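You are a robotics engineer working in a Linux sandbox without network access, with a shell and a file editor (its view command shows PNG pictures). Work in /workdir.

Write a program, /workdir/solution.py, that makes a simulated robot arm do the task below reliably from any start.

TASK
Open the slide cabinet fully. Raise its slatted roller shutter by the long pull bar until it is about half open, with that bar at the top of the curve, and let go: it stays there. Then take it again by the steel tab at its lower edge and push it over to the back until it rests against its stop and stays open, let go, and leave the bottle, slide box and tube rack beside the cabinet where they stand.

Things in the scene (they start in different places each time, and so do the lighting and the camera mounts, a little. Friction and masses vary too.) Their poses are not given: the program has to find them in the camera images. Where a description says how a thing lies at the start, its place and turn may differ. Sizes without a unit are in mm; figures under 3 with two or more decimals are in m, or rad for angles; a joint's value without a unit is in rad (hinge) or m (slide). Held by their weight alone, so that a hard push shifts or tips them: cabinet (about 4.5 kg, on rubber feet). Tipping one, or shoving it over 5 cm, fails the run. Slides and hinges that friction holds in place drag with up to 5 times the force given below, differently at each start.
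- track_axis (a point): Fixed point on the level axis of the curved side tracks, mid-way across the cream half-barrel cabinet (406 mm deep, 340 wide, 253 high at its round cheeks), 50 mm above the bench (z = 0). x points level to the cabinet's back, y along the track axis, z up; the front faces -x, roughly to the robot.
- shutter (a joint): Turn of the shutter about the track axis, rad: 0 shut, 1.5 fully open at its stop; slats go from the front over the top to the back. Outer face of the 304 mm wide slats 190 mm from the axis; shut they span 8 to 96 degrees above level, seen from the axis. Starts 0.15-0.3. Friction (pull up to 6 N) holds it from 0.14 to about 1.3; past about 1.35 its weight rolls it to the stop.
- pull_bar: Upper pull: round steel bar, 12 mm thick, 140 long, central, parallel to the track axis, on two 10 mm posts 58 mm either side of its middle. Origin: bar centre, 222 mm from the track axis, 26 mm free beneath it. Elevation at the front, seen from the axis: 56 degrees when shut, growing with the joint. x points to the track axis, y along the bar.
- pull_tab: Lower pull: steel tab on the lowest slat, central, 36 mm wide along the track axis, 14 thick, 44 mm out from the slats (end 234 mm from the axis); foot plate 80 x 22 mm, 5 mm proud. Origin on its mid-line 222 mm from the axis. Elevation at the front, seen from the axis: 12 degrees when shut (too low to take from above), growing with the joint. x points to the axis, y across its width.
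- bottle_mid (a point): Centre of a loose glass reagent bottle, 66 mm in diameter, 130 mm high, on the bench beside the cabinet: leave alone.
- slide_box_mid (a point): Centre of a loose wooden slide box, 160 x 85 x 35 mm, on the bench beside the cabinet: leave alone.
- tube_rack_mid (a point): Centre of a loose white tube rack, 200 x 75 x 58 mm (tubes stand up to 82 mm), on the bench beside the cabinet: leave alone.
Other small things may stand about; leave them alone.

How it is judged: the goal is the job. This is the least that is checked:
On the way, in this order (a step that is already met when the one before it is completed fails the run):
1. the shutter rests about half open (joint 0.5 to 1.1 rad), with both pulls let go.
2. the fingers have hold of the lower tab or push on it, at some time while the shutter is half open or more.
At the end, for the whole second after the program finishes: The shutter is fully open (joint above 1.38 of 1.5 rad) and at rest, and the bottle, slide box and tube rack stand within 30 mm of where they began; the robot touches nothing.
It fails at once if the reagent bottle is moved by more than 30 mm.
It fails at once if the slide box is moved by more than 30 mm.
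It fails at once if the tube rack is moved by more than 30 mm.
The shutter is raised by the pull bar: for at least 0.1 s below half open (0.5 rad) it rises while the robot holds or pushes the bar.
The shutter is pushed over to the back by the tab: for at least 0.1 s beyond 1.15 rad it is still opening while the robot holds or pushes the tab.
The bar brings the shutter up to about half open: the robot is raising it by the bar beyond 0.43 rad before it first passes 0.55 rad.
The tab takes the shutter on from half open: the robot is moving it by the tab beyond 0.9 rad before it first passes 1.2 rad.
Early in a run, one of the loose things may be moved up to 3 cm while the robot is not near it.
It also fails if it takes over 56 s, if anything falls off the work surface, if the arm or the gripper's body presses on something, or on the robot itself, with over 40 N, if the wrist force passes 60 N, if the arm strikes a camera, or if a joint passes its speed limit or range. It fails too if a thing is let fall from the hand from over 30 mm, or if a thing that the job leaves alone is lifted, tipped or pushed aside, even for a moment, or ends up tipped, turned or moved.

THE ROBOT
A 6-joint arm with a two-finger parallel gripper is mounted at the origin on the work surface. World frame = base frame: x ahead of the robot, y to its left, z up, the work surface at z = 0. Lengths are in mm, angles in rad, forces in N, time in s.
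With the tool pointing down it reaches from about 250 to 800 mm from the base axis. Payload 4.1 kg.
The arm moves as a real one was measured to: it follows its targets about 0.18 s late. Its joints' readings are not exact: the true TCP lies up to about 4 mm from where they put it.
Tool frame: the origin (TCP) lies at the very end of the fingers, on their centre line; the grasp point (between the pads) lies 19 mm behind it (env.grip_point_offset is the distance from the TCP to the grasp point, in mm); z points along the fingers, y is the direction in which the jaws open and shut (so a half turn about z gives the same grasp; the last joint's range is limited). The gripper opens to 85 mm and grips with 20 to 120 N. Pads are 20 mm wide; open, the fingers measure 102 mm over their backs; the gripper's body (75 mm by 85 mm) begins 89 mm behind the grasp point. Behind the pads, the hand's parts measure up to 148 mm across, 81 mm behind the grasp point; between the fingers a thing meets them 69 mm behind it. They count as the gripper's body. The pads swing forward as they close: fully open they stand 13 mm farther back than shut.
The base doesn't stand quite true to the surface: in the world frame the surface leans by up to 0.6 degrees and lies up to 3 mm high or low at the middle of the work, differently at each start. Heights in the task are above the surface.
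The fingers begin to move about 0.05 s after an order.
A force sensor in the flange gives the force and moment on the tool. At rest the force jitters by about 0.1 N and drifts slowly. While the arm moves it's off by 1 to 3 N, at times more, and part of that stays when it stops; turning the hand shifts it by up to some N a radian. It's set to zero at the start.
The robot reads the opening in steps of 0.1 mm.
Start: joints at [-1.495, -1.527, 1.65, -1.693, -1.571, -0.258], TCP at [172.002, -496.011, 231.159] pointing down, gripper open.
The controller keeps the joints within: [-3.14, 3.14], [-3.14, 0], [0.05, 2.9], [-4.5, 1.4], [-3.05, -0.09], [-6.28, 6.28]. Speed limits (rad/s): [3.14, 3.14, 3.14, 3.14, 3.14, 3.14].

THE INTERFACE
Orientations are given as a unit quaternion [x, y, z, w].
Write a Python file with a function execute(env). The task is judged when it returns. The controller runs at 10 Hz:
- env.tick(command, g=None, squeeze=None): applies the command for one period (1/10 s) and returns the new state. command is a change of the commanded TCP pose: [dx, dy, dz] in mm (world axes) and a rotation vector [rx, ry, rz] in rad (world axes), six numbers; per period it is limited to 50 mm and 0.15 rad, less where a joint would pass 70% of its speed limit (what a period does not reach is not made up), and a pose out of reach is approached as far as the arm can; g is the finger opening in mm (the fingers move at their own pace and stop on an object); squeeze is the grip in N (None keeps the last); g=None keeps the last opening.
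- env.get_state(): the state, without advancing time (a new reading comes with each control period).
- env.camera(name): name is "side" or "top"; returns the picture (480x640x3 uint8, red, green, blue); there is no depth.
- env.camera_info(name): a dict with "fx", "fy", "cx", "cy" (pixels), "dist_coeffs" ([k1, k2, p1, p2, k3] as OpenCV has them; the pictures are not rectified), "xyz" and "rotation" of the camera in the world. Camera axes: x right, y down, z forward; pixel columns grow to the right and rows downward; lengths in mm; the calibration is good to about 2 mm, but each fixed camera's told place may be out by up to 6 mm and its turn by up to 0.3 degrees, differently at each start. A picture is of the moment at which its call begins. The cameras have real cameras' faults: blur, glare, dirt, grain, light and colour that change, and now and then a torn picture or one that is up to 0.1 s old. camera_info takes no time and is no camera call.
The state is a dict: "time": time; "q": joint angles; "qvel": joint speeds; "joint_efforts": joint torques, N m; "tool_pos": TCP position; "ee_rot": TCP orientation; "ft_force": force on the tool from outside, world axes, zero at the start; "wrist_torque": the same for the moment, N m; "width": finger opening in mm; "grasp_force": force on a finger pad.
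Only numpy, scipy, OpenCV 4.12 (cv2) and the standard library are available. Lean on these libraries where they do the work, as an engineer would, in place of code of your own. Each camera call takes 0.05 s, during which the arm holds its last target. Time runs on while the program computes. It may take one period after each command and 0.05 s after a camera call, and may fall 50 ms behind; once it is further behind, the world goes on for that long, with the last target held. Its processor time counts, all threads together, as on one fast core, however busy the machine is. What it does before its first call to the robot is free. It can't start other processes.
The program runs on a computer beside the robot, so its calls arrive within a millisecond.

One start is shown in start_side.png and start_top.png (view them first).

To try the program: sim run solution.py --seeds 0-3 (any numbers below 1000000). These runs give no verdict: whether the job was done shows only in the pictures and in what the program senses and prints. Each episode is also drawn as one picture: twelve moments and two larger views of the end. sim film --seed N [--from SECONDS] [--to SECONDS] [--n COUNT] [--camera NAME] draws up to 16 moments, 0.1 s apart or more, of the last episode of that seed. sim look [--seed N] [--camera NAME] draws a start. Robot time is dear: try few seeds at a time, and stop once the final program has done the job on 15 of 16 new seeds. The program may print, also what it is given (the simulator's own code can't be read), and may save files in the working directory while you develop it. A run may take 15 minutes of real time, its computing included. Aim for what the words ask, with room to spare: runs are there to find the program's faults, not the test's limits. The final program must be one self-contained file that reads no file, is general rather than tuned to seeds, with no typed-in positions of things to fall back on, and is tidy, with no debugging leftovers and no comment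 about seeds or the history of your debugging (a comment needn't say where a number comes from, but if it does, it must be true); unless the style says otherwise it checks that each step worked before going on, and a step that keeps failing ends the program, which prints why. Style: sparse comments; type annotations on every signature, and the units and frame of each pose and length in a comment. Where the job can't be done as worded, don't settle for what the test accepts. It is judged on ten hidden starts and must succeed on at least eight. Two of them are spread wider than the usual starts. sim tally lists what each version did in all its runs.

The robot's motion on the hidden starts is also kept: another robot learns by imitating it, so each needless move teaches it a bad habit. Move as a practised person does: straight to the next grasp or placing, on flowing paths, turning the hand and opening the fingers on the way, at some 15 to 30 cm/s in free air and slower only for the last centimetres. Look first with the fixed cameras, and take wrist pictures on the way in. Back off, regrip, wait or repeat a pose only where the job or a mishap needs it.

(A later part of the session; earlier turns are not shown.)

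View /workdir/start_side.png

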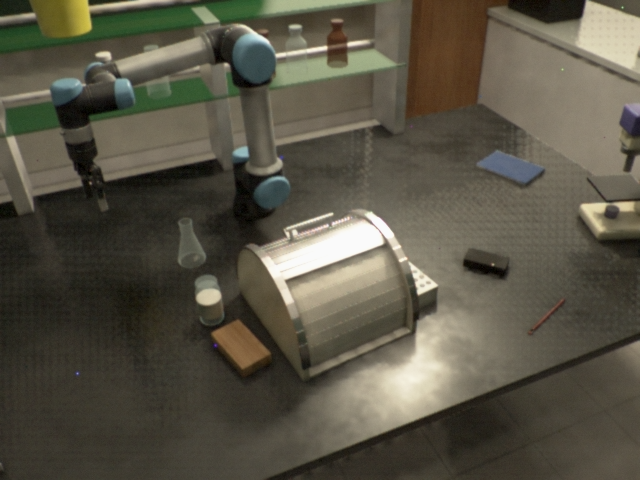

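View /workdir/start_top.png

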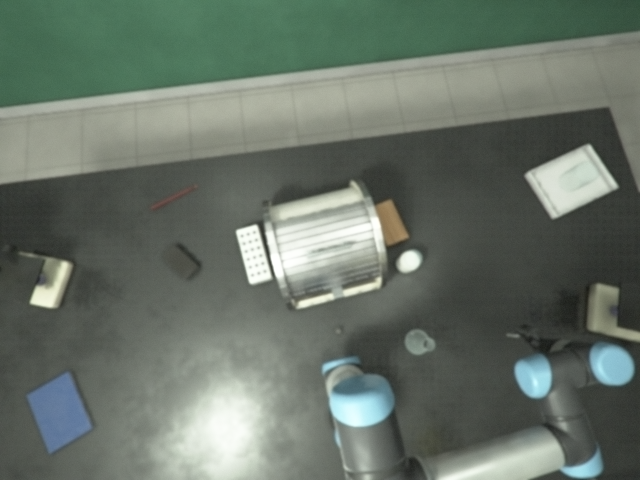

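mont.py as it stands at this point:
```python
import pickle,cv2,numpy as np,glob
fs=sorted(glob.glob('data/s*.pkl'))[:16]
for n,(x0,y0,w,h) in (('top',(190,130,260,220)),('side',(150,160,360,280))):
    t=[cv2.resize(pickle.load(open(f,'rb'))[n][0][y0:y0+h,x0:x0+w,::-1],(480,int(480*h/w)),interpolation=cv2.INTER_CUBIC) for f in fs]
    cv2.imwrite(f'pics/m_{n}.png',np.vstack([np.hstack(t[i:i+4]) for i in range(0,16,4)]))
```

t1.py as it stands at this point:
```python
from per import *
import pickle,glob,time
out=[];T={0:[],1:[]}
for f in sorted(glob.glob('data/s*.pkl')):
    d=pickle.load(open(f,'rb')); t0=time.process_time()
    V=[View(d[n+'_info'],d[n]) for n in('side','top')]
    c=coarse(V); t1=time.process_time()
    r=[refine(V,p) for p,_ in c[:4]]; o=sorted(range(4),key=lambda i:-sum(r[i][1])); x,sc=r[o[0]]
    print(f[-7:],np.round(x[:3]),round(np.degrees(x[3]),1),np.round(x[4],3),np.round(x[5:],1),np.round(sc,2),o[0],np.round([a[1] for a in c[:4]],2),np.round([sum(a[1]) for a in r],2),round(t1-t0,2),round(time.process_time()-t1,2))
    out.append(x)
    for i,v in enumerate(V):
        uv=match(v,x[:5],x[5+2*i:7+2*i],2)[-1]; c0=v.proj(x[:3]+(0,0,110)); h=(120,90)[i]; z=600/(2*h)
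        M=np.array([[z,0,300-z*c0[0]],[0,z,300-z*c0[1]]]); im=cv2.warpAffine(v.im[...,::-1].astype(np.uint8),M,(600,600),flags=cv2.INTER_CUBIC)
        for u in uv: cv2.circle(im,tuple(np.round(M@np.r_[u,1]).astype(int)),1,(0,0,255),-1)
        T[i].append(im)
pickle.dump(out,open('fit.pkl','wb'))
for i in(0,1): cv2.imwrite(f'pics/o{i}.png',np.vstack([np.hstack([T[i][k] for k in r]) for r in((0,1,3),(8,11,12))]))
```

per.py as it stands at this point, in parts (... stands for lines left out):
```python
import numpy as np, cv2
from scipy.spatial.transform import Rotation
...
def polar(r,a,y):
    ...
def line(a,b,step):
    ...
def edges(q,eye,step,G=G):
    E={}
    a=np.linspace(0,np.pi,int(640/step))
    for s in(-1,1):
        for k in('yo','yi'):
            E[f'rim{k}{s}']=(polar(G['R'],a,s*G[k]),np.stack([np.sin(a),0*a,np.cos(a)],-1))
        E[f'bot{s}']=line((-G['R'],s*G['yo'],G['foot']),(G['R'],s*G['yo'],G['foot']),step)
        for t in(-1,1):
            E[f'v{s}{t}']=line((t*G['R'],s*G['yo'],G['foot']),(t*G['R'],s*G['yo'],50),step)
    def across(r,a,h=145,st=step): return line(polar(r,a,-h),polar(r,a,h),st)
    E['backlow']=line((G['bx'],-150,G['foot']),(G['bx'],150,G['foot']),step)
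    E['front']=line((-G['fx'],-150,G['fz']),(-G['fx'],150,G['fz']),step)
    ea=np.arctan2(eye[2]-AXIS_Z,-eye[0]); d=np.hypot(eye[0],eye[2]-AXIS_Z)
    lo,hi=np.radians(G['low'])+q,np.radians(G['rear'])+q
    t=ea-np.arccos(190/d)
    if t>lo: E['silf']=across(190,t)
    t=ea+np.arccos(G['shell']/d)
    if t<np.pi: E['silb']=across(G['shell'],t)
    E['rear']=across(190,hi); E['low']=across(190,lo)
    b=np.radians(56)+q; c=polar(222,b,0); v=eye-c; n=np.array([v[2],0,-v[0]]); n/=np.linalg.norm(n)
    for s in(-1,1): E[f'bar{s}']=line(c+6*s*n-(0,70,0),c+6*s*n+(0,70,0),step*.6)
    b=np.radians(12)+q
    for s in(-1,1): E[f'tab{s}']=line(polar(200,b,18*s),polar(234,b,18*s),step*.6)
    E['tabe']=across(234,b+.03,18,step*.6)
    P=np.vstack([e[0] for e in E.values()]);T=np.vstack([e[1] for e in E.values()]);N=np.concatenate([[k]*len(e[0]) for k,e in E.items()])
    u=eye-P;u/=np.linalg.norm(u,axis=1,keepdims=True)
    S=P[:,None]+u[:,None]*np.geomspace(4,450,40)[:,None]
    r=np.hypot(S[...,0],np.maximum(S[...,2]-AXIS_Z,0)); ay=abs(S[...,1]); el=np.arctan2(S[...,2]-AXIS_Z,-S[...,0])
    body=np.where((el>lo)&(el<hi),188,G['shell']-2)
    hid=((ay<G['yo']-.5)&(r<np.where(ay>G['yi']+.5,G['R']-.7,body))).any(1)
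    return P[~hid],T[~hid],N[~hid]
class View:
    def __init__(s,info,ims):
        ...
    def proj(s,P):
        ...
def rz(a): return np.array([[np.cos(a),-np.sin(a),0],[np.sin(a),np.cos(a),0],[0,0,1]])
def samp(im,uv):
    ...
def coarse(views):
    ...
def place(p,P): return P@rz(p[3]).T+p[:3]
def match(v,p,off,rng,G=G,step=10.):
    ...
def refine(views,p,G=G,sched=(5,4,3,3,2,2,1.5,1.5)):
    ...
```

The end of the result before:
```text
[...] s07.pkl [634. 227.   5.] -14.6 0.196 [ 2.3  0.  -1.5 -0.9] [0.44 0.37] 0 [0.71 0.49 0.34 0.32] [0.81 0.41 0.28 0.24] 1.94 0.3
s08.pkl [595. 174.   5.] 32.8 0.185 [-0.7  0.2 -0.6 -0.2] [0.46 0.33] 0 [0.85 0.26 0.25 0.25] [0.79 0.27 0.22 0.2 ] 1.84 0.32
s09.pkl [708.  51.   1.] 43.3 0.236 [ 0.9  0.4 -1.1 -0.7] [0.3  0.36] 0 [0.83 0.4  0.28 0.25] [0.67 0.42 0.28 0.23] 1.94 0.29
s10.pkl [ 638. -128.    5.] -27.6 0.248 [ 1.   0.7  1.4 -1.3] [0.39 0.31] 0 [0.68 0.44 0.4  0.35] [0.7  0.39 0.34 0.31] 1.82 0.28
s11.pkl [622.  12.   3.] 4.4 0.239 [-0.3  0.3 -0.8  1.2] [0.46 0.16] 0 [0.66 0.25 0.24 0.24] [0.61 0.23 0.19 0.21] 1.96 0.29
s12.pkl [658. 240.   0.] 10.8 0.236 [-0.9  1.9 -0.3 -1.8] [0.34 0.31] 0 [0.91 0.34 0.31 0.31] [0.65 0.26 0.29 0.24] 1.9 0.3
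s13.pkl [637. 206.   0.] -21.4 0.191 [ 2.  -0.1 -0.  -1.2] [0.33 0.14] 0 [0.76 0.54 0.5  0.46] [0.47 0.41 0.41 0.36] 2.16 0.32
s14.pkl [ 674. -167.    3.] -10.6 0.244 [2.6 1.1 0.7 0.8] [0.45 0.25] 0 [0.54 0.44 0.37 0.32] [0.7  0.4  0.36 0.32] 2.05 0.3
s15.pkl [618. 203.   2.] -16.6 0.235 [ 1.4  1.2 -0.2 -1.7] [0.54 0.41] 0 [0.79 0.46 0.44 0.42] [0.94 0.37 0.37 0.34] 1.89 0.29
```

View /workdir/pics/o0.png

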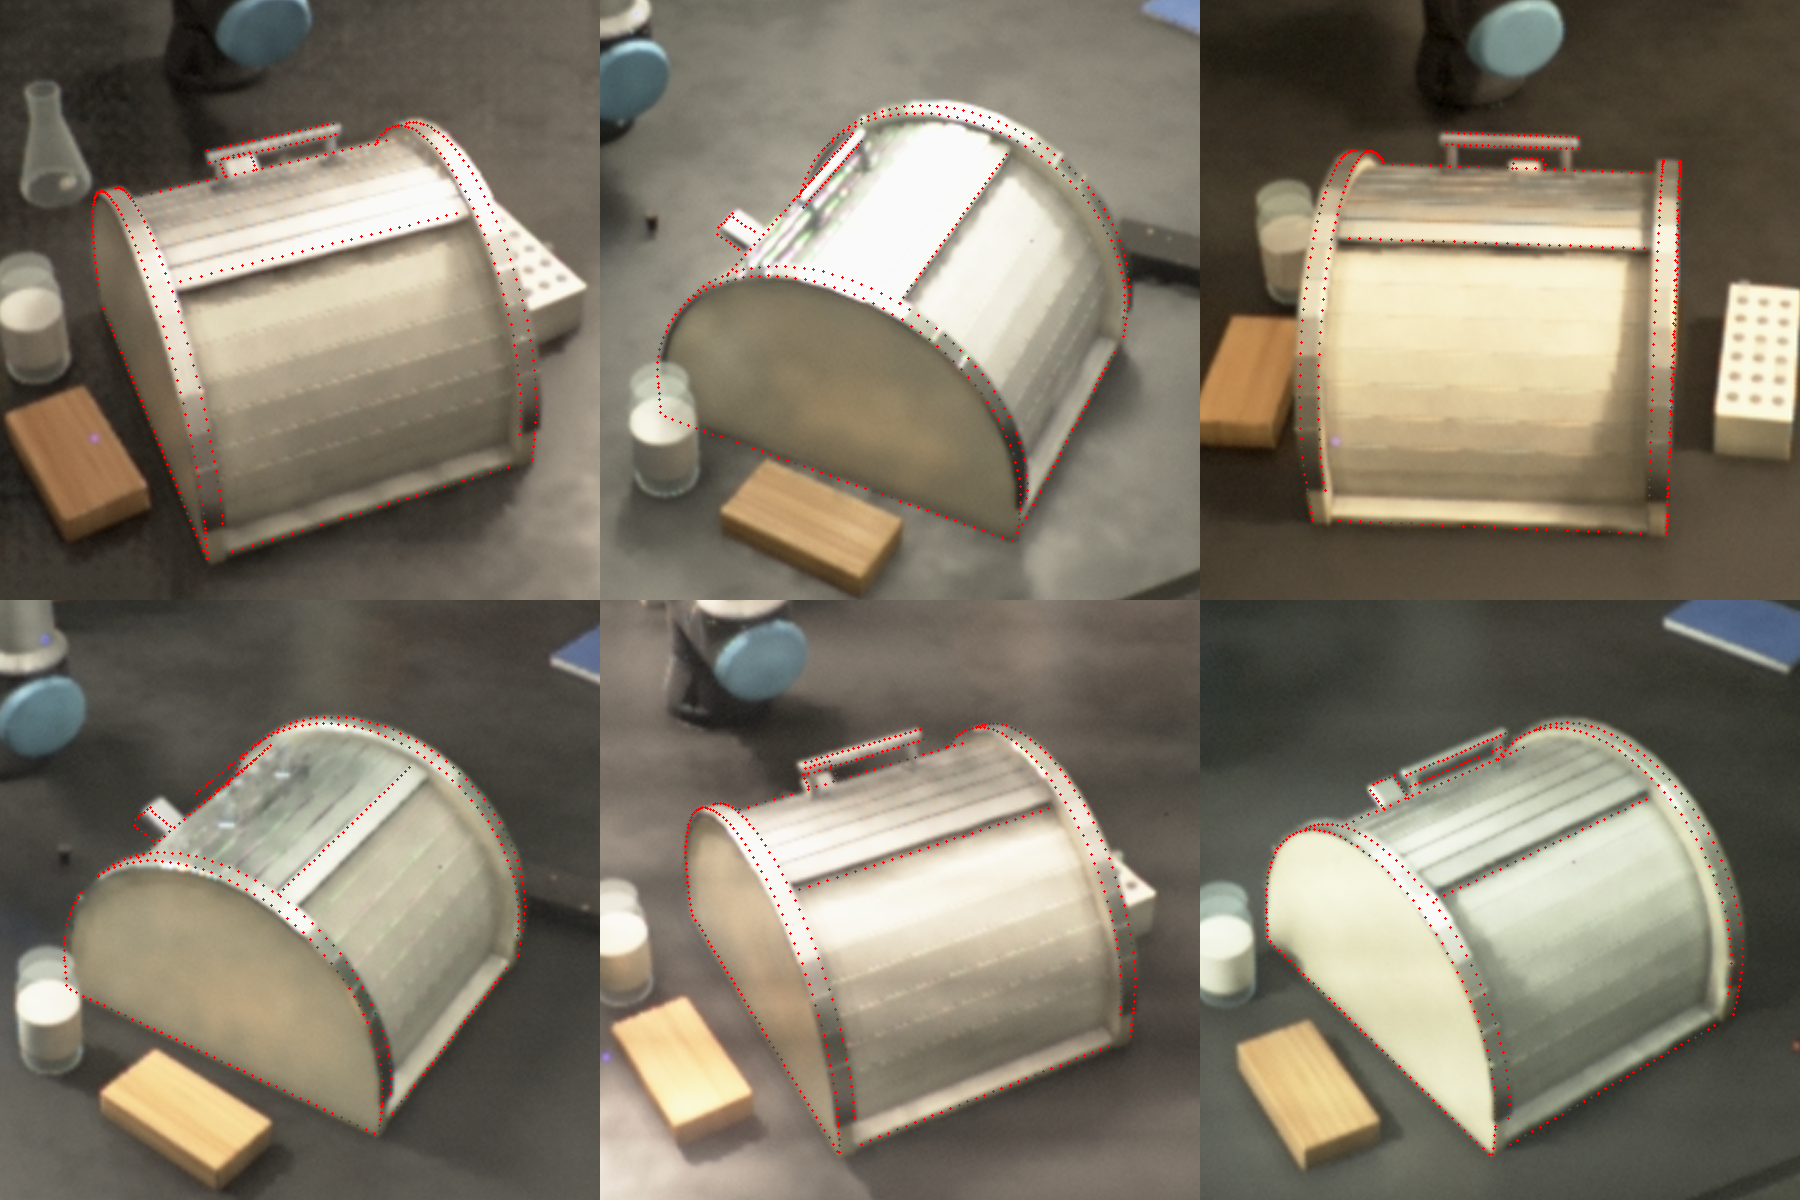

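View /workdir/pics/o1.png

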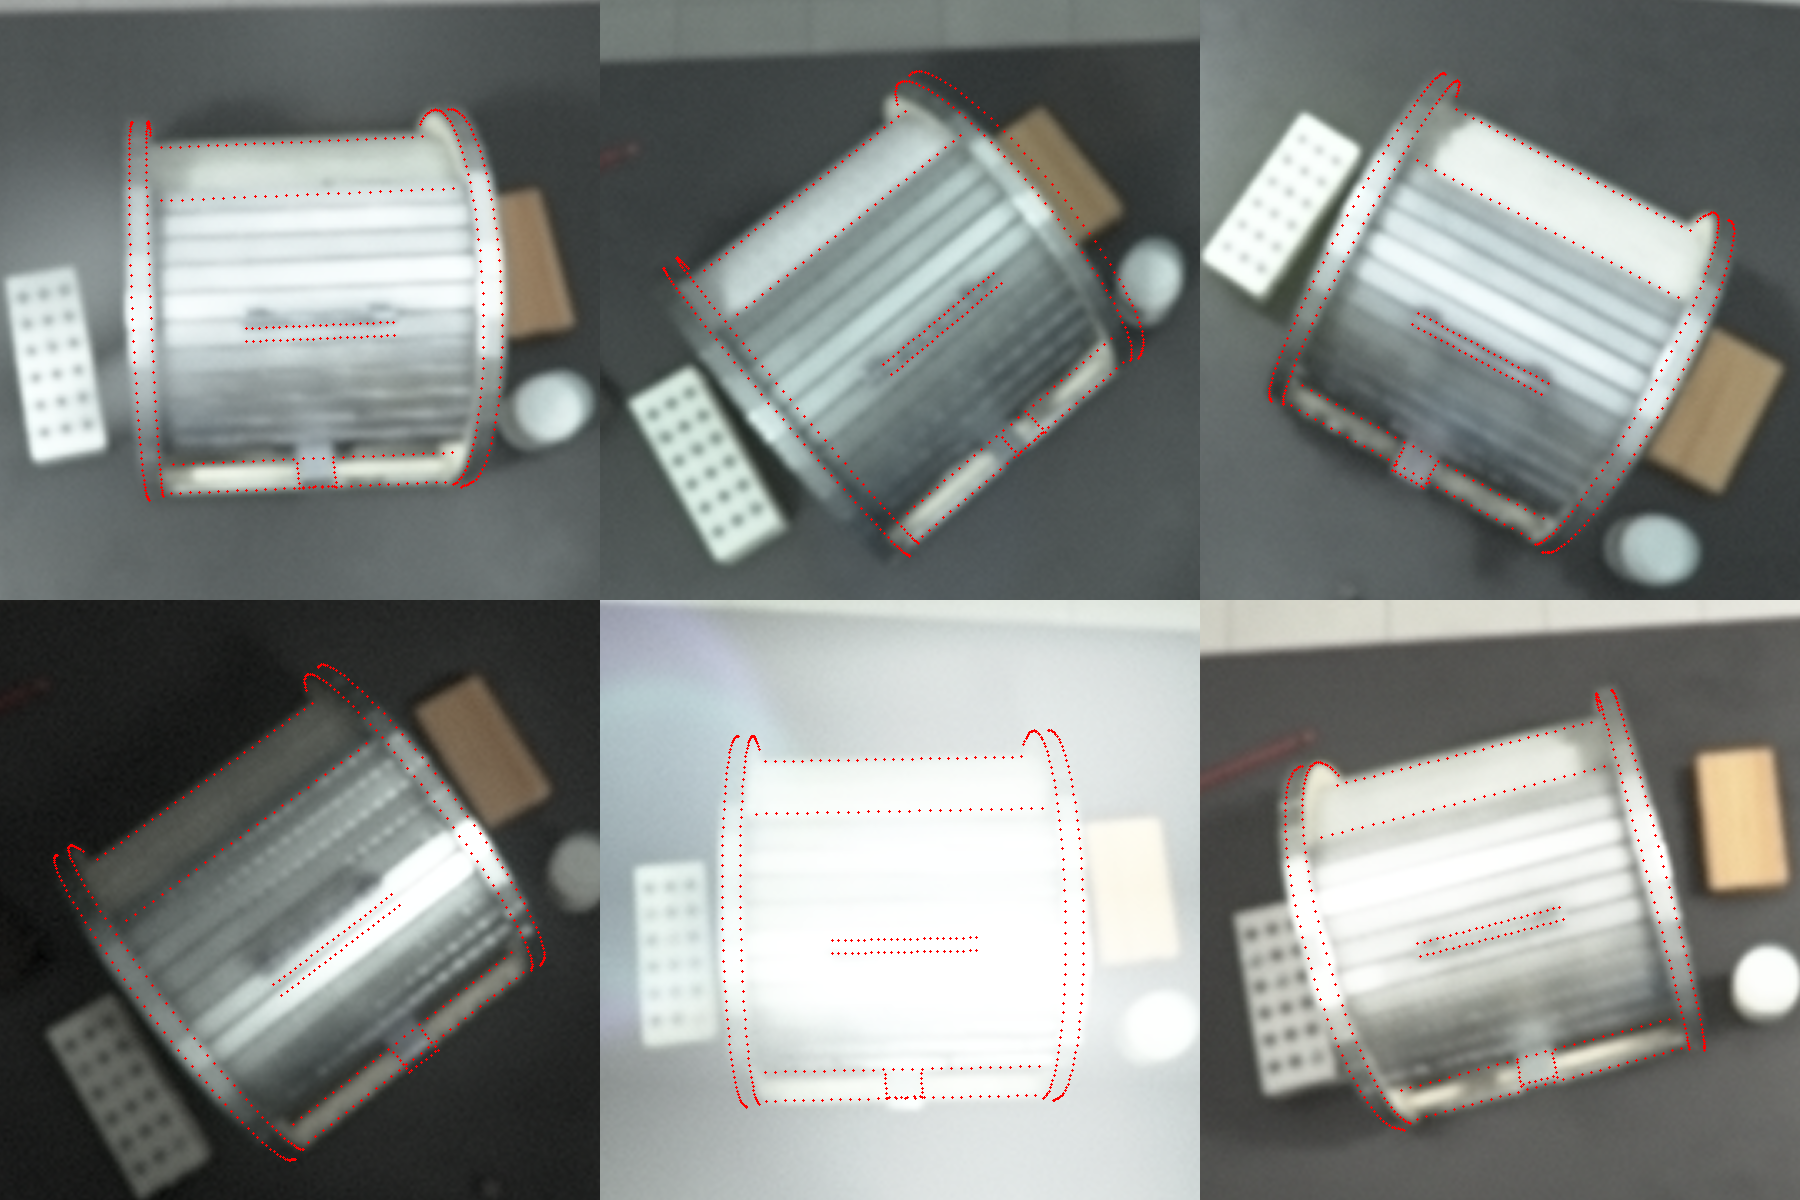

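```bash
cd /workdir; cat >> per.py <<'E'

def frames(v,p,step=10.,G=G):
    eye=(v.p-p[:3])@rz(p[3]); P,T,N=edges(p[4],eye,step,G)
    uv=v.proj(place(p,P)); t=v.proj(place(p,P+T))-uv; L=np.linalg.norm(t,axis=1,keepdims=True); t/=L
    return uv,t,N,L[:,0]
def strength(v,uv,t):
    g=samp(v.grad,uv); n=t[:,::-1]*(1,-1)
    gn=abs((g*n).sum(-1)); gt=abs((g*t).sum(-1)); s=np.maximum(gn-gt,0)
    return s/(s+.25)
def moving(N): return np.array([x[:3] in('rea','low','bar','tab') for x in N])
def local(views,p,G=G):
    o=np.arange(-8,8.1,1.); O=np.stack(np.meshgrid(o,o),-1).reshape(-1,2); best=(-1,)
    for dy in np.radians(np.arange(-5,5.1,1)):
        pp=p+(0,0,0,dy,0); tot=0; offs=[]
        for v in views:
            uv,t,N,L=frames(v,pp,16.,G); k=~moving(N)
            s=strength(v,O[:,None]+uv[k],t[k])@L[k]/L[k].sum(); tot+=s.max(); offs.append(O[s.argmax()])
        if tot>best[0]: best=(tot,pp,offs)
    tot,pp,offs=best
    qs=np.arange(.08,.4,.008); sq=np.zeros(len(qs))
    for v,of in zip(views,offs):
        for i,q in enumerate(qs):
            uv,t,N,L=frames(v,np.r_[pp[:4],q],16.,G); k=moving(N)
            sq[i]+=strength(v,(uv[k]+of)[None],t[k]).mean()
    pp[4]=qs[sq.argmax()]
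    return np.r_[pp,offs[0],offs[1]],tot,sq
def refine(views,x,G=G,sched=(2,2,1.5,1.5,1.5)):
    sig=np.array([1e3,1e3,2.,10,.3,1.8,1.8,1.3,1.3]); mu=np.array([x[0],x[1],0,x[3],.22,0,0,0,0])
    for rng in sched:
        H=np.diag(sig**-2.); b=(mu-x)*sig**-2.; sc=[]
        for i,v in enumerate(views):
            r,w,J,n,N,_=match(v,x[:5],x[5+2*i:7+2*i],rng,G)
            A=np.zeros((len(r),9)); A[:,:5]=J; A[:,5+2*i:7+2*i]=n
            H+=A.T@(A*w[:,None])*.5; b+=A.T@(w*r)*.5; sc.append(w.mean())
        x=x+np.linalg.solve(H,b)
    return x,sc
E
cat > t2.py <<'E'
from per import *
import pickle,glob,time,collections
out=[];T={0:[],1:[]};old=pickle.load(open('fit.pkl','rb'));prof=collections.defaultdict(list)
ss=np.arange(-6,6.1,.5)
for f,x0 in zip(sorted(glob.glob('data/s*.pkl')),old):
    d=pickle.load(open(f,'rb'))
    V=[View(d[n+'_info'],d[n]) for n in('side','top')]
    x,tot,sq=local(V,np.r_[x0[:2],0,x0[3],.22]); q0=x[4]; x,sc=refine(V,x)
    print(f[-7:],np.round(x[:3]),round(np.degrees(x[3]),1),np.round([q0,x[4]],3),np.round(x[5:],1),np.round(sc,2),round(tot,2),''.join(str(int(9.99*(s-sq.min())/np.ptp(sq))) for s in sq))
    out.append(x)
    for i,v in enumerate(V):
        r,w,J,n,N,uv=match(v,x[:5],x[5+2*i:7+2*i],2); c0=v.proj(x[:3]+(0,0,110)); h=(120,90)[i]; z=600/(2*h)
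        g=(samp(v.grad,uv[:,None]+ss[:,None]*n[:,None])*n[:,None]).sum(-1)
        for k in set(N): prof[i,k].append(g[N==k])
        M=np.array([[z,0,300-z*c0[0]],[0,z,300-z*c0[1]]]); im=cv2.warpAffine(v.im[...,::-1].astype(np.uint8),M,(600,600),flags=cv2.INTER_CUBIC)
        for u in uv: cv2.circle(im,tuple(np.round(M@np.r_[u,1]).astype(int)),1,(0,0,255),-1)
        T[i].append(im)
pickle.dump(out,open('fit2.pkl','wb'))
np.set_printoptions(linewidth=200)
for k in sorted(prof):
    g=np.vstack(prof[k]); print(k[0],'%9s'%k[1],'%4d'%len(g),' '.join('%4d'%a for a in 100*g.mean(0)[::2]),' | pk %.1f %.2f'%(ss[abs(g).mean(0).argmax()],abs(g).mean(0).max()))
for i in(0,1): cv2.imwrite(f'pics/o{i}.png',np.vstack([np.hstack([T[i][k] for k in r]) for r in((0,1,9),(8,13,12))]))
E
OMP_NUM_THREADS=1 python3 t2.py
```

View /workdir/pics/o0.png

View /workdir/pics/o1.png

```text
s00.pkl [634. -97.   1.] 1.0 [0.288 0.287] [ 0.5 -1.5 -0.2 -2.1] [0.47 0.33] 1.12 0000123331123332223456668999875454323343
s01.pkl [655. 163.   1.] 38.1 [0.2   0.208] [-0.5  0.9 -1.4  1. ] [0.4  0.38] 1.02 2111111002357899988778876654211010011101
s02.pkl [ 550. -140.    1.] -31.2 [0.24  0.251] [ 1.9  3.2 -0.5 -0.1] [0.53 0.34] 1.18 2200234555543345789999998677654223321000
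s03.pkl [ 598. -134.    1.] -23.8 [0.168 0.16 ] [3.  2.1 0.6 0.3] [0.47 0.4 ] 1.17 4334457889999976777665322111111000000111
s04.pkl [636.   1.   3.] -16.9 [0.248 0.264] [ 0.2 -0.2 -0.1 -0.6] [0.47 0.33] 1.08 2345531135544334456899998864431001112210
s05.pkl [664. -16.   2.] -15.5 [0.192 0.18 ] [ 1.4  1.4 -0.1 -0.4] [0.45 0.38] 1.09 3333456778899999788766443333222210002222
s06.pkl [677. -63.   2.] 0.3 [0.296 0.31 ] [ 1.5  2.1  0.6 -0.7] [0.41 0.34] 1.07 3322212222210123445555445789998642356556
s07.pkl [634. 227.   4.] -14.6 [0.184 0.196] [ 2.  -0.4 -1.3 -0.8] [0.44 0.37] 0.98 6665666777779998655665421111110000000000
s08.pkl [596. 173.   3.] 32.7 [0.288 0.293] [-0.4 -0.8 -0.8 -0. ] [0.49 0.3 ] 1.14 3221112344446788886443457999877544310001
s09.pkl [709.  50.   1.] 43.4 [0.256 0.263] [ 0.3 -1.3 -1.5 -0.7] [0.35 0.35] 0.92 3333221123344334324568998643333332220000
s10.pkl [ 638. -128.    3.] -27.7 [0.232 0.249] [ 1.3  0.1  1.4 -1.3] [0.39 0.3 ] 0.94 0011113566665554579999888756542333332210
s11.pkl [621.  12.   2.] 4.4 [0.192 0.19 ] [-0.2  0.7 -0.8  0.8] [0.51 0.15] 0.77 5554445579999999746666422222211000000000
s12.pkl [661. 239.   3.] 10.6 [0.184 0.198] [-1.   0.1 -0.9 -1.2] [0.49 0.35] 1.15 3333444556789998876454323454444322111110
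s13.pkl [653. 218.   1.] -18.3 [0.168 0.177] [-0.1 -1.9 -0.8 -3.1] [0.48 0.38] 0.92 4444445667999999886655433333321000000000
s14.pkl [ 677. -158.    2.] -10.7 [0.24  0.244] [-1.1  1.4 -2.1  0.3] [0.44 0.31] 0.9 1123577765345788887898897432111000111000
s15.pkl [618. 203.   1.] -16.6 [0.24  0.235] [ 1.3  1.1 -0.2 -1.7] [0.54 0.4 ] 1.11 4445555555444567888999767676522222221000
0   backlow  479  -14  -15  -11    4   40   85  116  111   75   30   -1  -16  -25  | pk 0.5 1.19
0     bar-1  368   40   70   82   59   -5  -90 -135 -106  -52  -19   -9   -5   -3  | pk 0.0 1.35
0      bar1  368  -38  -30  -18   -2   21   53   77   78   40  -36 -114 -132  -87  | pk 4.5 1.34
0     bot-1  414  -10   -8   -5    2   22   47   56   42   23   11    5    3    4  | pk 0.0 0.66
0      bot1  123    4    3    6    6   -8  -48  -90  -91  -50  -15   -3    0    4  | pk 0.5 1.11
0       low   21  -42  -83  -55  -17    0   19   27    2  -26  -32  -20   -8   -2  | pk -5.0 0.85
0      rear  464  -44  -55  -58  -40   18   93  115   72   26    4   -1   -5  -13  | pk 0.0 1.15
0   rimyi-1  798   12    4    1    2    3    3    1    0    2    4    5    4    3  | pk 0.5 0.47
0    rimyi1  843   -9   -8   -4    4    9    3   -7  -14  -13  -13  -16  -19  -22  | pk -1.0 0.48
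0   rimyo-1  917    0    2    9   22   30   25   13    3    1    2    3    2    0  | pk -1.5 0.64
0    rimyo1  815    8    1   -4   -7   -9  -17  -33  -45  -38  -19   -6   -2   -2  | pk 1.0 0.77
0      silf  447  -11   -5   -4  -10  -28  -56  -70  -54  -29  -13   -2    8   20  | pk -0.5 0.78
0     tab-1   64    0    0   -1   -8  -37  -79 -100  -78  -42  -18   -8   -6   -5  | pk 0.0 1.00
0      tab1   64    3    3    6   25   59   90   89   60   28    9    1   -2   -7  | pk -0.5 0.94
0      tabe   96   11    9   -1  -26  -61  -86  -78  -45  -18   -8   -6   -8  -12  | pk -0.5 0.98
0     v-1-1   50   -4   -1   -1   -4  -15  -32  -41  -30  -14   -5   -3    0    2  | pk 0.0 0.48
0      v-11   80  -15   -9   -3   -1   -6  -15  -22  -21  -14   -7   -3    0    0  | pk 0.0 0.65
0      v1-1   15   -1   -1    1   13   50  109  132   88   33   18   29   35   25  | pk 0.0 1.37
0       v11   80   -4   -3    0    1    5   10   13   13   11   13   17   19   14  | pk 0.5 0.50
1   backlow   57    0    0    4   23   59   95  101   71   37   17   10    7    6  | pk -0.5 1.04
1     bar-1  368  -26  -14    5   13    6   -2   -1    2    0   -5   -4    0    1  | pk -0.5 0.33
1      bar1  368    0   -6  -16  -25  -25  -12    7   13    4   -3   -1    2    0  | pk 3.5 0.33
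1     bot-1  123   -1   -2   -2    3   19   41   54   46   28   20   29   44   46  | pk 0.0 0.56
1      bot1   41    7   18   26   22    6  -26  -69  -87  -64  -27   -8   -5   -6  | pk 1.0 0.88
1     front  480   59   34    7  -13  -36  -64  -86  -83  -54  -21   -1    5    6  | pk 0.5 0.89
1       low  464    1   -3  -19  -26  -10   19   46   58   54   40   21    0  -21  | pk 1.0 0.58
1      rear  464    3    0   -2   -5  -10  -16  -19  -16   -6    3    8    8    7  | pk 0.0 0.23
1   rimyi-1 1007   38   26   13    7    8   14   19   18   13    9    6    4    3  | pk -6.0 0.46
1    rimyi1 1018  -10  -11  -11   -9   -6   -5   -6   -6   -5   -3   -6  -15  -28  | pk -0.5 0.39
1   rimyo-1  934   -1    0    6   21   39   45   36   21   12   12   16   16   11  | pk -1.0 0.55
1    rimyo1  923    3   -3   -8   -8   -7  -11  -24  -38  -42  -29  -10    2    7  | pk 1.5 0.51
1      silb  464   -1    2   15   44   80   96   82   52   28   16   12   11   10  | pk -1.0 0.97
1     tab-1   96    2    1    0   -4  -11  -20  -27  -25  -16   -7   -1    1    2  | pk 0.0 0.45
1      tab1   96    0    0    0    4   11   17   18   13    7    3    1    0    0  | pk -0.5 0.40
1      tabe   96   15   10    7    1  -15  -46  -78  -89  -70  -41  -19   -8   -1  | pk 1.0 0.89
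1     v-1-1   80    0   -2   -4   -6   -6   -4    0   10   22   34   42   42   36  | pk 5.0 0.45
1      v-11   15    0    1    1    2    3    4    4    0    0    7   22   30   27  | pk 4.5 0.39
1      v1-1   80  -38  -43  -37  -24  -13   -7   -1    2    5    5    4    3    2  | pk -5.0 0.47
1       v11    5   15   41   68   69   33  -22  -70  -79  -50  -18   -2    2    2  | pk 0.5 0.81
```

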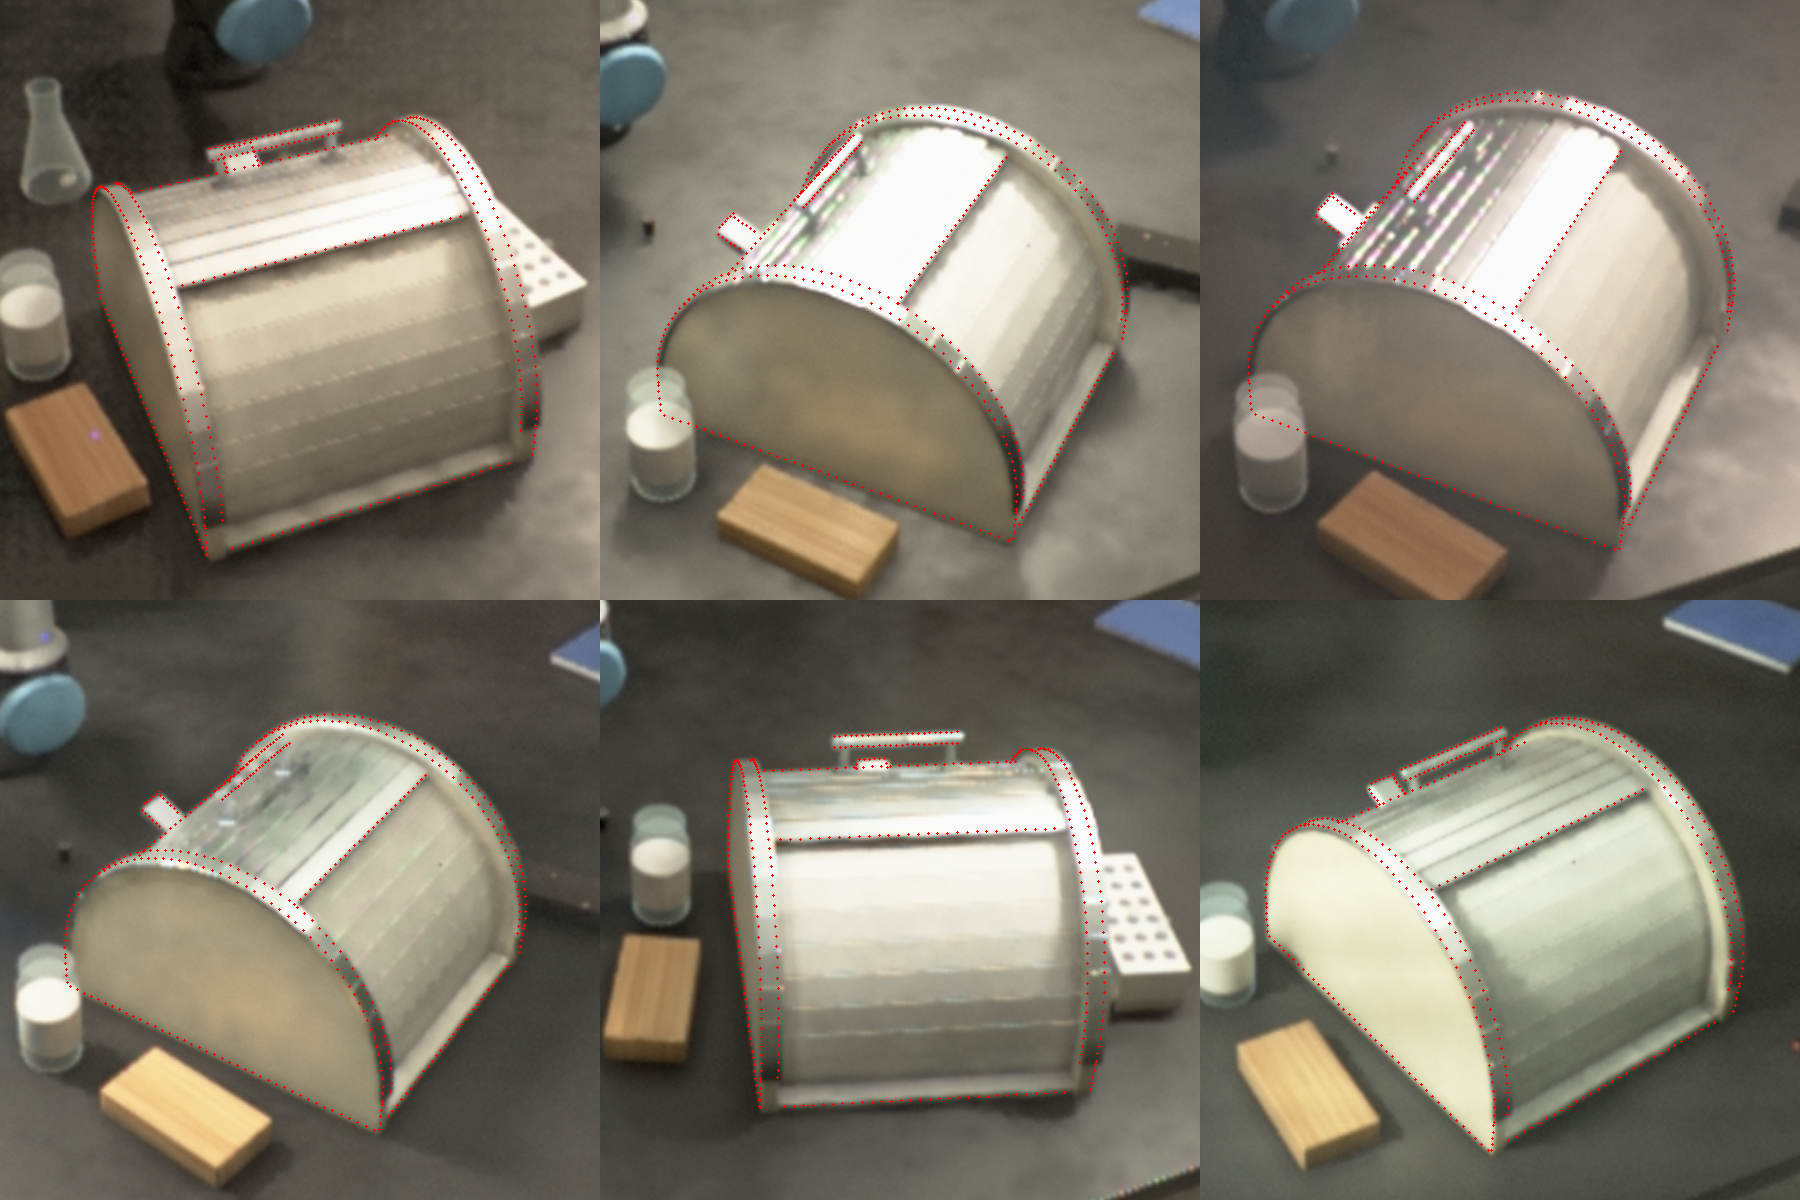

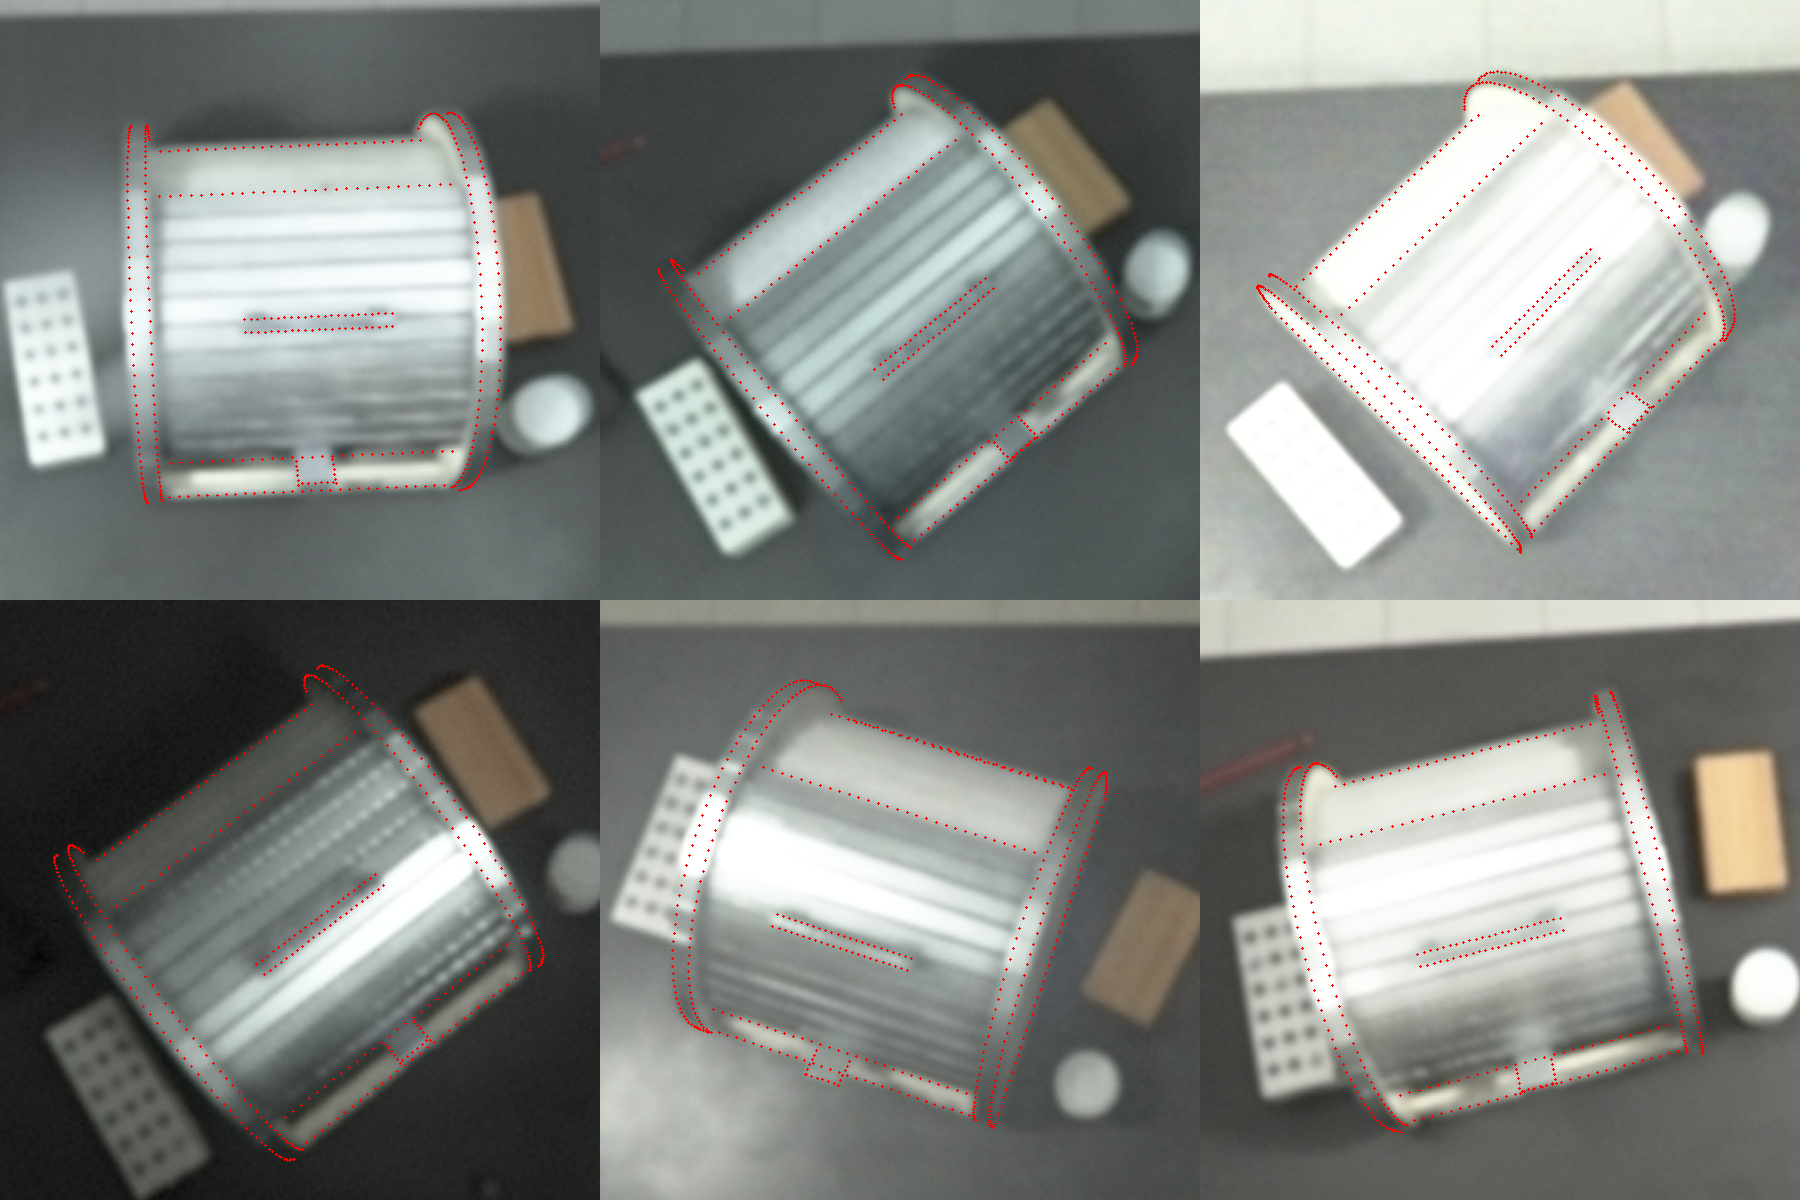

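```bash
cd /workdir; sed -i "s/E\[f'bot{s}'\]=line((-G\['R'\],s\*G\['yo'\],G\['foot'\]),(G\['R'\],s\*G\['yo'\],G\['foot'\]),step)/E[f'bot{s}']=line((-G['R'],s*G['yb'],G['foot']),(G['R'],s*G['yb'],G['foot']),step)/; s/line((t\*G\['R'\],s\*G\['yo'\],G\['foot'\]),(t\*G\['R'\],s\*G\['yo'\],50),step)/line((t*G['R'],s*G['yb'],G['foot']),(t*G['R'],s*G['yb'],50),step)/; s/G=dict(/G=dict(yb=170.,/; s/(ay<G\['yo'\]-.5)/(ay<169.5)/; s/G\['R'\]-.7/202.3/" per.py
cat > t3.py <<'E'
from per import *
import pickle,glob
X=pickle.load(open('fit2.pkl','rb'))
VV=[[View(d[n+'_info'],d[n]) for n in('side','top')] for d in (pickle.load(open(f,'rb')) for f in sorted(glob.glob('data/s*.pkl')))]
grp=dict(R='rim',yo='rimyo',yi='rimyi',yb='bot',shell='silb',bx='back',fx='front',fz='front',rear='rear',low='low',foot='b')
for it in range(3):
  for k,pre in grp.items():
    ds=np.arange(-5,5.1,1)*(.4 if k in('rear','low') else 1); S=np.zeros((2,len(ds)))
    for j,dd in enumerate(ds):
        g=dict(G);g[k]+=dd
        for V,x in zip(VV,X):
            for i,v in enumerate(V):
                uv,t,N,L=frames(v,x[:5],14.,g); m=np.char.startswith(N,pre)&(N!='bar1')&(N!='bar-1')
                if m.any(): S[i,j]+=strength(v,(uv[m]+x[5+2*i:7+2*i])[None],t[m]).mean()
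    b=ds[S.sum(0).argmax()]
    if k not in('fz','foot','R'): G[k]+=b
    print(k,G[k],b,ds[S.argmax(1)],np.round(S.max(1)/16,2))
  X=[refine(V,x,G)[0] for V,x in zip(VV,X)]
  print(np.round(np.mean(X,0),2),np.round(np.std(X,0),2))
print(np.round(X,2))
E
OMP_NUM_THREADS=1 python3 t3.py | tail -50
```

```text
foot 4.0 2.0 [2. 1.] [0.71 0.17]
[ 6.3831e+02  3.6350e+01  1.5000e-01 -5.0000e-02  2.3000e-01 -1.3000e-01
  1.6000e-01 -4.0000e-02 -9.3000e-01] [3.7050e+01 1.4386e+02 1.1100e+00 4.0000e-01 4.0000e-02 1.1200e+00
 1.4700e+00 9.3000e-01 7.3000e-01]
R 203.0 -4.0 [-4. -4.] [0.53 0.46]
yo 174.0 0.0 [0. 0.] [0.58 0.48]
yi 151.0 0.0 [0. 0.] [0.46 0.42]
yb 170.0 0.0 [0. 5.] [0.64 0.22]
shell 178.0 0.0 [-5.  0.] [0.   0.75]
bx 205.0 4.0 [-2.  5.] [0.8  0.28]
fx 202.0 0.0 [-5.  0.] [0.  0.7]
fz 50.0 -4.0 [-5. -4.] [0.  0.7]
rear 96.0 0.0 [ 0.  -0.4] [0.77 0.35]
low 3.6 -0.4 [-2.  -0.4] [0.   0.58]
foot 4.0 5.0 [4. 5.] [0.69 0.35]
[ 6.3821e+02  3.6380e+01  1.6000e-01 -5.0000e-02  2.3000e-01 -1.2000e-01
  1.7000e-01 -6.0000e-02 -9.6000e-01] [3.7560e+01 1.4384e+02 1.3400e+00 4.0000e-01 4.0000e-02 1.1100e+00
 1.6500e+00 8.4000e-01 9.8000e-01]
[[ 6.3380e+02 -9.4890e+01  1.1200e+00  2.0000e-02  2.9000e-01 -2.6000e-01
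  -1.4600e+00  3.0000e-01 -2.1600e+00]
 [ 6.4923e+02  1.6547e+02 -2.4900e+00  6.6000e-01  2.2000e-01 -1.0100e+00
   1.0400e+00 -8.9000e-01 -9.0000e-01]
 [ 5.4488e+02 -1.3577e+02 -4.6000e-01 -5.5000e-01  2.6000e-01  1.0600e+00
   3.9300e+00  5.5000e-01 -2.3700e+00]
 [ 5.9889e+02 -1.3324e+02 -1.8200e+00 -4.1000e-01  1.6000e-01  1.3100e+00
   1.3500e+00  9.7000e-01 -4.0000e-02]
 [ 6.3177e+02  3.0700e+00  5.5000e-01 -2.9000e-01  2.7000e-01 -6.2000e-01
  -2.6000e-01  6.1000e-01 -1.6300e+00]
 [ 6.6493e+02 -1.4850e+01 -1.1000e+00 -2.7000e-01  1.9000e-01  0.0000e+00
   1.1000e-01  1.0000e-02 -6.0000e-01]
 [ 6.8286e+02 -6.1230e+01  1.9600e+00  0.0000e+00  3.0000e-01  1.0200e+00
   1.1700e+00  1.0800e+00  7.3000e-01]
 [ 6.2927e+02  2.3296e+02  1.3300e+00 -2.5000e-01  2.0000e-01  9.2000e-01
   1.0000e-02  1.1000e-01 -2.6200e+00]
 [ 5.9484e+02  1.7431e+02  2.1500e+00  5.7000e-01  2.9000e-01 -5.7000e-01
  -2.3000e-01 -7.7000e-01 -1.3000e-01]
 [ 7.0579e+02  5.0300e+01  1.7000e-01  7.6000e-01  2.6000e-01  5.0000e-01
  -4.8000e-01 -1.5000e+00 -1.4200e+00]
 [ 6.4380e+02 -1.2879e+02  7.2000e-01 -4.9000e-01  2.4000e-01  9.6000e-01
  -1.6100e+00  1.5000e+00 -4.1000e-01]
 [ 6.2066e+02  1.2320e+01 -1.6000e-01  8.0000e-02  1.8000e-01 -2.2000e-01
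   2.5000e-01 -6.2000e-01  6.3000e-01]
 [ 6.6485e+02  2.3959e+02  1.5200e+00  1.9000e-01  1.9000e-01 -2.0600e+00
  -7.8000e-01 -8.8000e-01 -3.4000e-01]
 [ 6.6092e+02  2.2168e+02  3.1000e-01 -3.2000e-01  1.8000e-01 -1.9600e+00
  -3.2800e+00 -2.1000e-01 -8.3000e-01]
 [ 6.6792e+02 -1.5314e+02  6.0000e-01 -1.8000e-01  2.6000e-01 -1.8300e+00
   2.8300e+00 -1.1500e+00 -1.6400e+00]
 [ 6.1696e+02  2.0428e+02 -1.7700e+00 -2.9000e-01  2.4000e-01  8.2000e-01
   1.1000e-01 -3.0000e-02 -1.6600e+00]]
```

```bash
cd /workdir; cat > kin.py <<'E'
from per import *
import pickle
from scipy.optimize import least_squares
d=[162.5,0,0,133.3,99.7,99.6];a=[0,-425,-392.2,0,0,0];al=[np.pi/2,0,0,np.pi/2,-np.pi/2,0]
def fk(q):
    T=np.diag([-1.,-1,1,1]);o=[]
    for i in range(6):
        c,s,ca,sa=np.cos(q[i]),np.sin(q[i]),np.cos(al[i]),np.sin(al[i])
        T=T@np.array([[c,-s*ca,s*sa,a[i]*c],[s,c*ca,-c*sa,a[i]*s],[0,sa,ca,d[i]],[0,0,0,1]]);o.append(T)
    return o
D=pickle.load(open('data/s00.pkl','rb'));s=D['state'];T=fk(s['q'])[-1]
Rt=T[:3,:3].T@Rotation.from_quat(s['ee_rot']).as_matrix();off=T[:3,:3].T@(s['tool_pos']-T[:3,3]);print(off,Rt.round(2))
v=View(D['side_info'],D['side'])
for px in[(225,168),(400,133),(25,212)]:
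    r=v.R@[(px[0]-334.7)/608.8,(px[1]-249.9)/608.8,1];print(v.p-r*v.p[2]/r[2])
for dist in(520,570,640,760):
  for yaw in(-50,0,50):
    for el in(52,98):
        e=np.radians(el);R=rz(np.radians(yaw));p=R@polar(207 if el>60 else 255,e,0)+(dist,0,0)
        z=R@[np.cos(e),0,-np.sin(e)];y=-R@[np.sin(e),0,np.cos(e)];M=np.c_[np.cross(y,z),y,z]
        def f(q):
            T=fk(q)[-1];return np.r_[T[:3,3]+T[:3,:3]@off-p,300*Rotation.from_matrix(M.T@T[:3,:3]@Rt).as_rotvec()]
        r=least_squares(f,[-.3,-1.6,1.7,-1.7,-1.57,1.]);print(dist,yaw,el,r.x.round(2),round(r.cost),'elbow',fk(r.x)[1][:3,3].round(),'w1',fk(r.x)[3][:3,3].round())
E
python3 kin.py
```

```text
[ -0.65090796  -0.2767731  208.40158017] [[ 0.  1.  0.]
 [-1.  0. -0.]
 [-0. -0.  1.]]
[-260.46323495  -77.16549553    0.        ]
[-303.18968131  682.48274794    0.        ]
[-195.03781357 -772.09641858    0.        ]
520 -50 52 [ 0.39 -1.81  2.08 -2.08 -2.2   2.76] 0 elbow [-91. -38. 576.] w1 [207. 229. 470.]
520 -50 98 [-0.33 -1.43  1.45 -1.48 -1.5   2.11] 0 elbow [ 58. -20. 583.] w1 [472. -22. 572.]
520 0 52 [-0.88 -2.6   2.43 -1.86 -1.08  0.81] 0 elbow [-233.  281.  380.] w1 [116.  69. 449.]
520 0 98 [-0.23 -1.37  1.38 -1.45 -1.6   1.35] 0 elbow [ 83. -19. 579.] w1 [495.  23. 574.]
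520 50 52 [-1.07 -1.83  1.97 -1.43 -0.96 -0.46] 0 elbow [-52.  96. 573.] w1 [ 251. -182.  521.]
520 50 98 [-0.14 -1.43  1.47 -1.54 -1.69  0.56] 0 elbow [ 60.  -9. 583.] w1 [467.  69. 567.]
570 -50 52 [ 0.34 -1.7   2.   -2.14 -2.19  2.7 ] 0 elbow [-51. -18. 584.] w1 [256. 234. 467.]
570 -50 98 [-0.31 -1.3   1.3  -1.45 -1.5   2.13] 0 elbow [107. -34. 572.] w1 [521. -24. 572.]
570 0 52 [-0.64 -2.35  2.41 -2.2  -1.19  1.04] 0 elbow [-238.  177.  466.] w1 [155.  51. 440.]
570 0 98 [-0.21 -1.24  1.22 -1.41 -1.6   1.36] 0 elbow [133. -28. 565.] w1 [544.  21. 574.]
570 50 52 [-0.96 -1.73  1.91 -1.54 -0.93 -0.33] 0 elbow [-39.  56. 582.] w1 [ 291. -186.  513.]
570 50 98 [-0.13 -1.3   1.32 -1.51 -1.69  0.57] 0 elbow [111. -14. 573.] w1 [517.  67. 568.]
640 -50 52 [ 0.3  -1.55  1.87 -2.19 -2.17  2.65] 0 elbow [  8.   3. 587.] w1 [326. 238. 464.]
640 -50 98 [-0.27 -1.12  1.05 -1.39 -1.49  2.17] 0 elbow [178. -50. 545.] w1 [591. -27. 572.]
640 0 52 [-0.47 -2.06  2.32 -2.44 -1.29  1.19] 0 elbow [-178.   91.  538.] w1 [220.  37. 436.]
640 0 98 [-0.19 -1.05  0.95 -1.33 -1.6   1.38] 0 elbow [206. -39. 532.] w1 [614.  19. 574.]
640 50 52 [-0.84 -1.59  1.8  -1.67 -0.92 -0.18] 0 elbow [ -4.   5. 587.] w1 [ 351. -192.  504.]
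640 50 98 [-0.12 -1.12  1.07 -1.44 -1.69  0.59] 0 elbow [182. -21. 546.] w1 [587.  66. 568.]
760 -50 52 [ 0.24 -1.3   1.59 -2.19 -2.15  2.58] 0 elbow [111.  27. 572.] w1 [446. 244. 460.]
760 -50 98 [-0.23 -0.67  0.29 -1.08 -1.49  2.21] 0 elbow [324. -77. 427.] w1 [709. -31. 571.]
760 0 52 [-0.33 -1.69  2.09 -2.6  -1.37  1.31] 0 elbow [-49.  17. 584.] w1 [337.  26. 434.]
760 0 98 [-0.16 -0.52  0.   -0.93 -1.59  1.41] 43 elbow [364. -60. 374.] w1 [721.  17. 569.]
760 50 52 [-0.68 -1.33  1.54 -1.8  -0.91  0.02] 0 elbow [ 78. -64. 575.] w1 [ 459. -203.  492.]
760 50 98 [-0.1  -0.68  0.33 -1.14 -1.69  0.6 ] 0 elbow [328. -32. 431.] w1 [707.  64. 568.]
```

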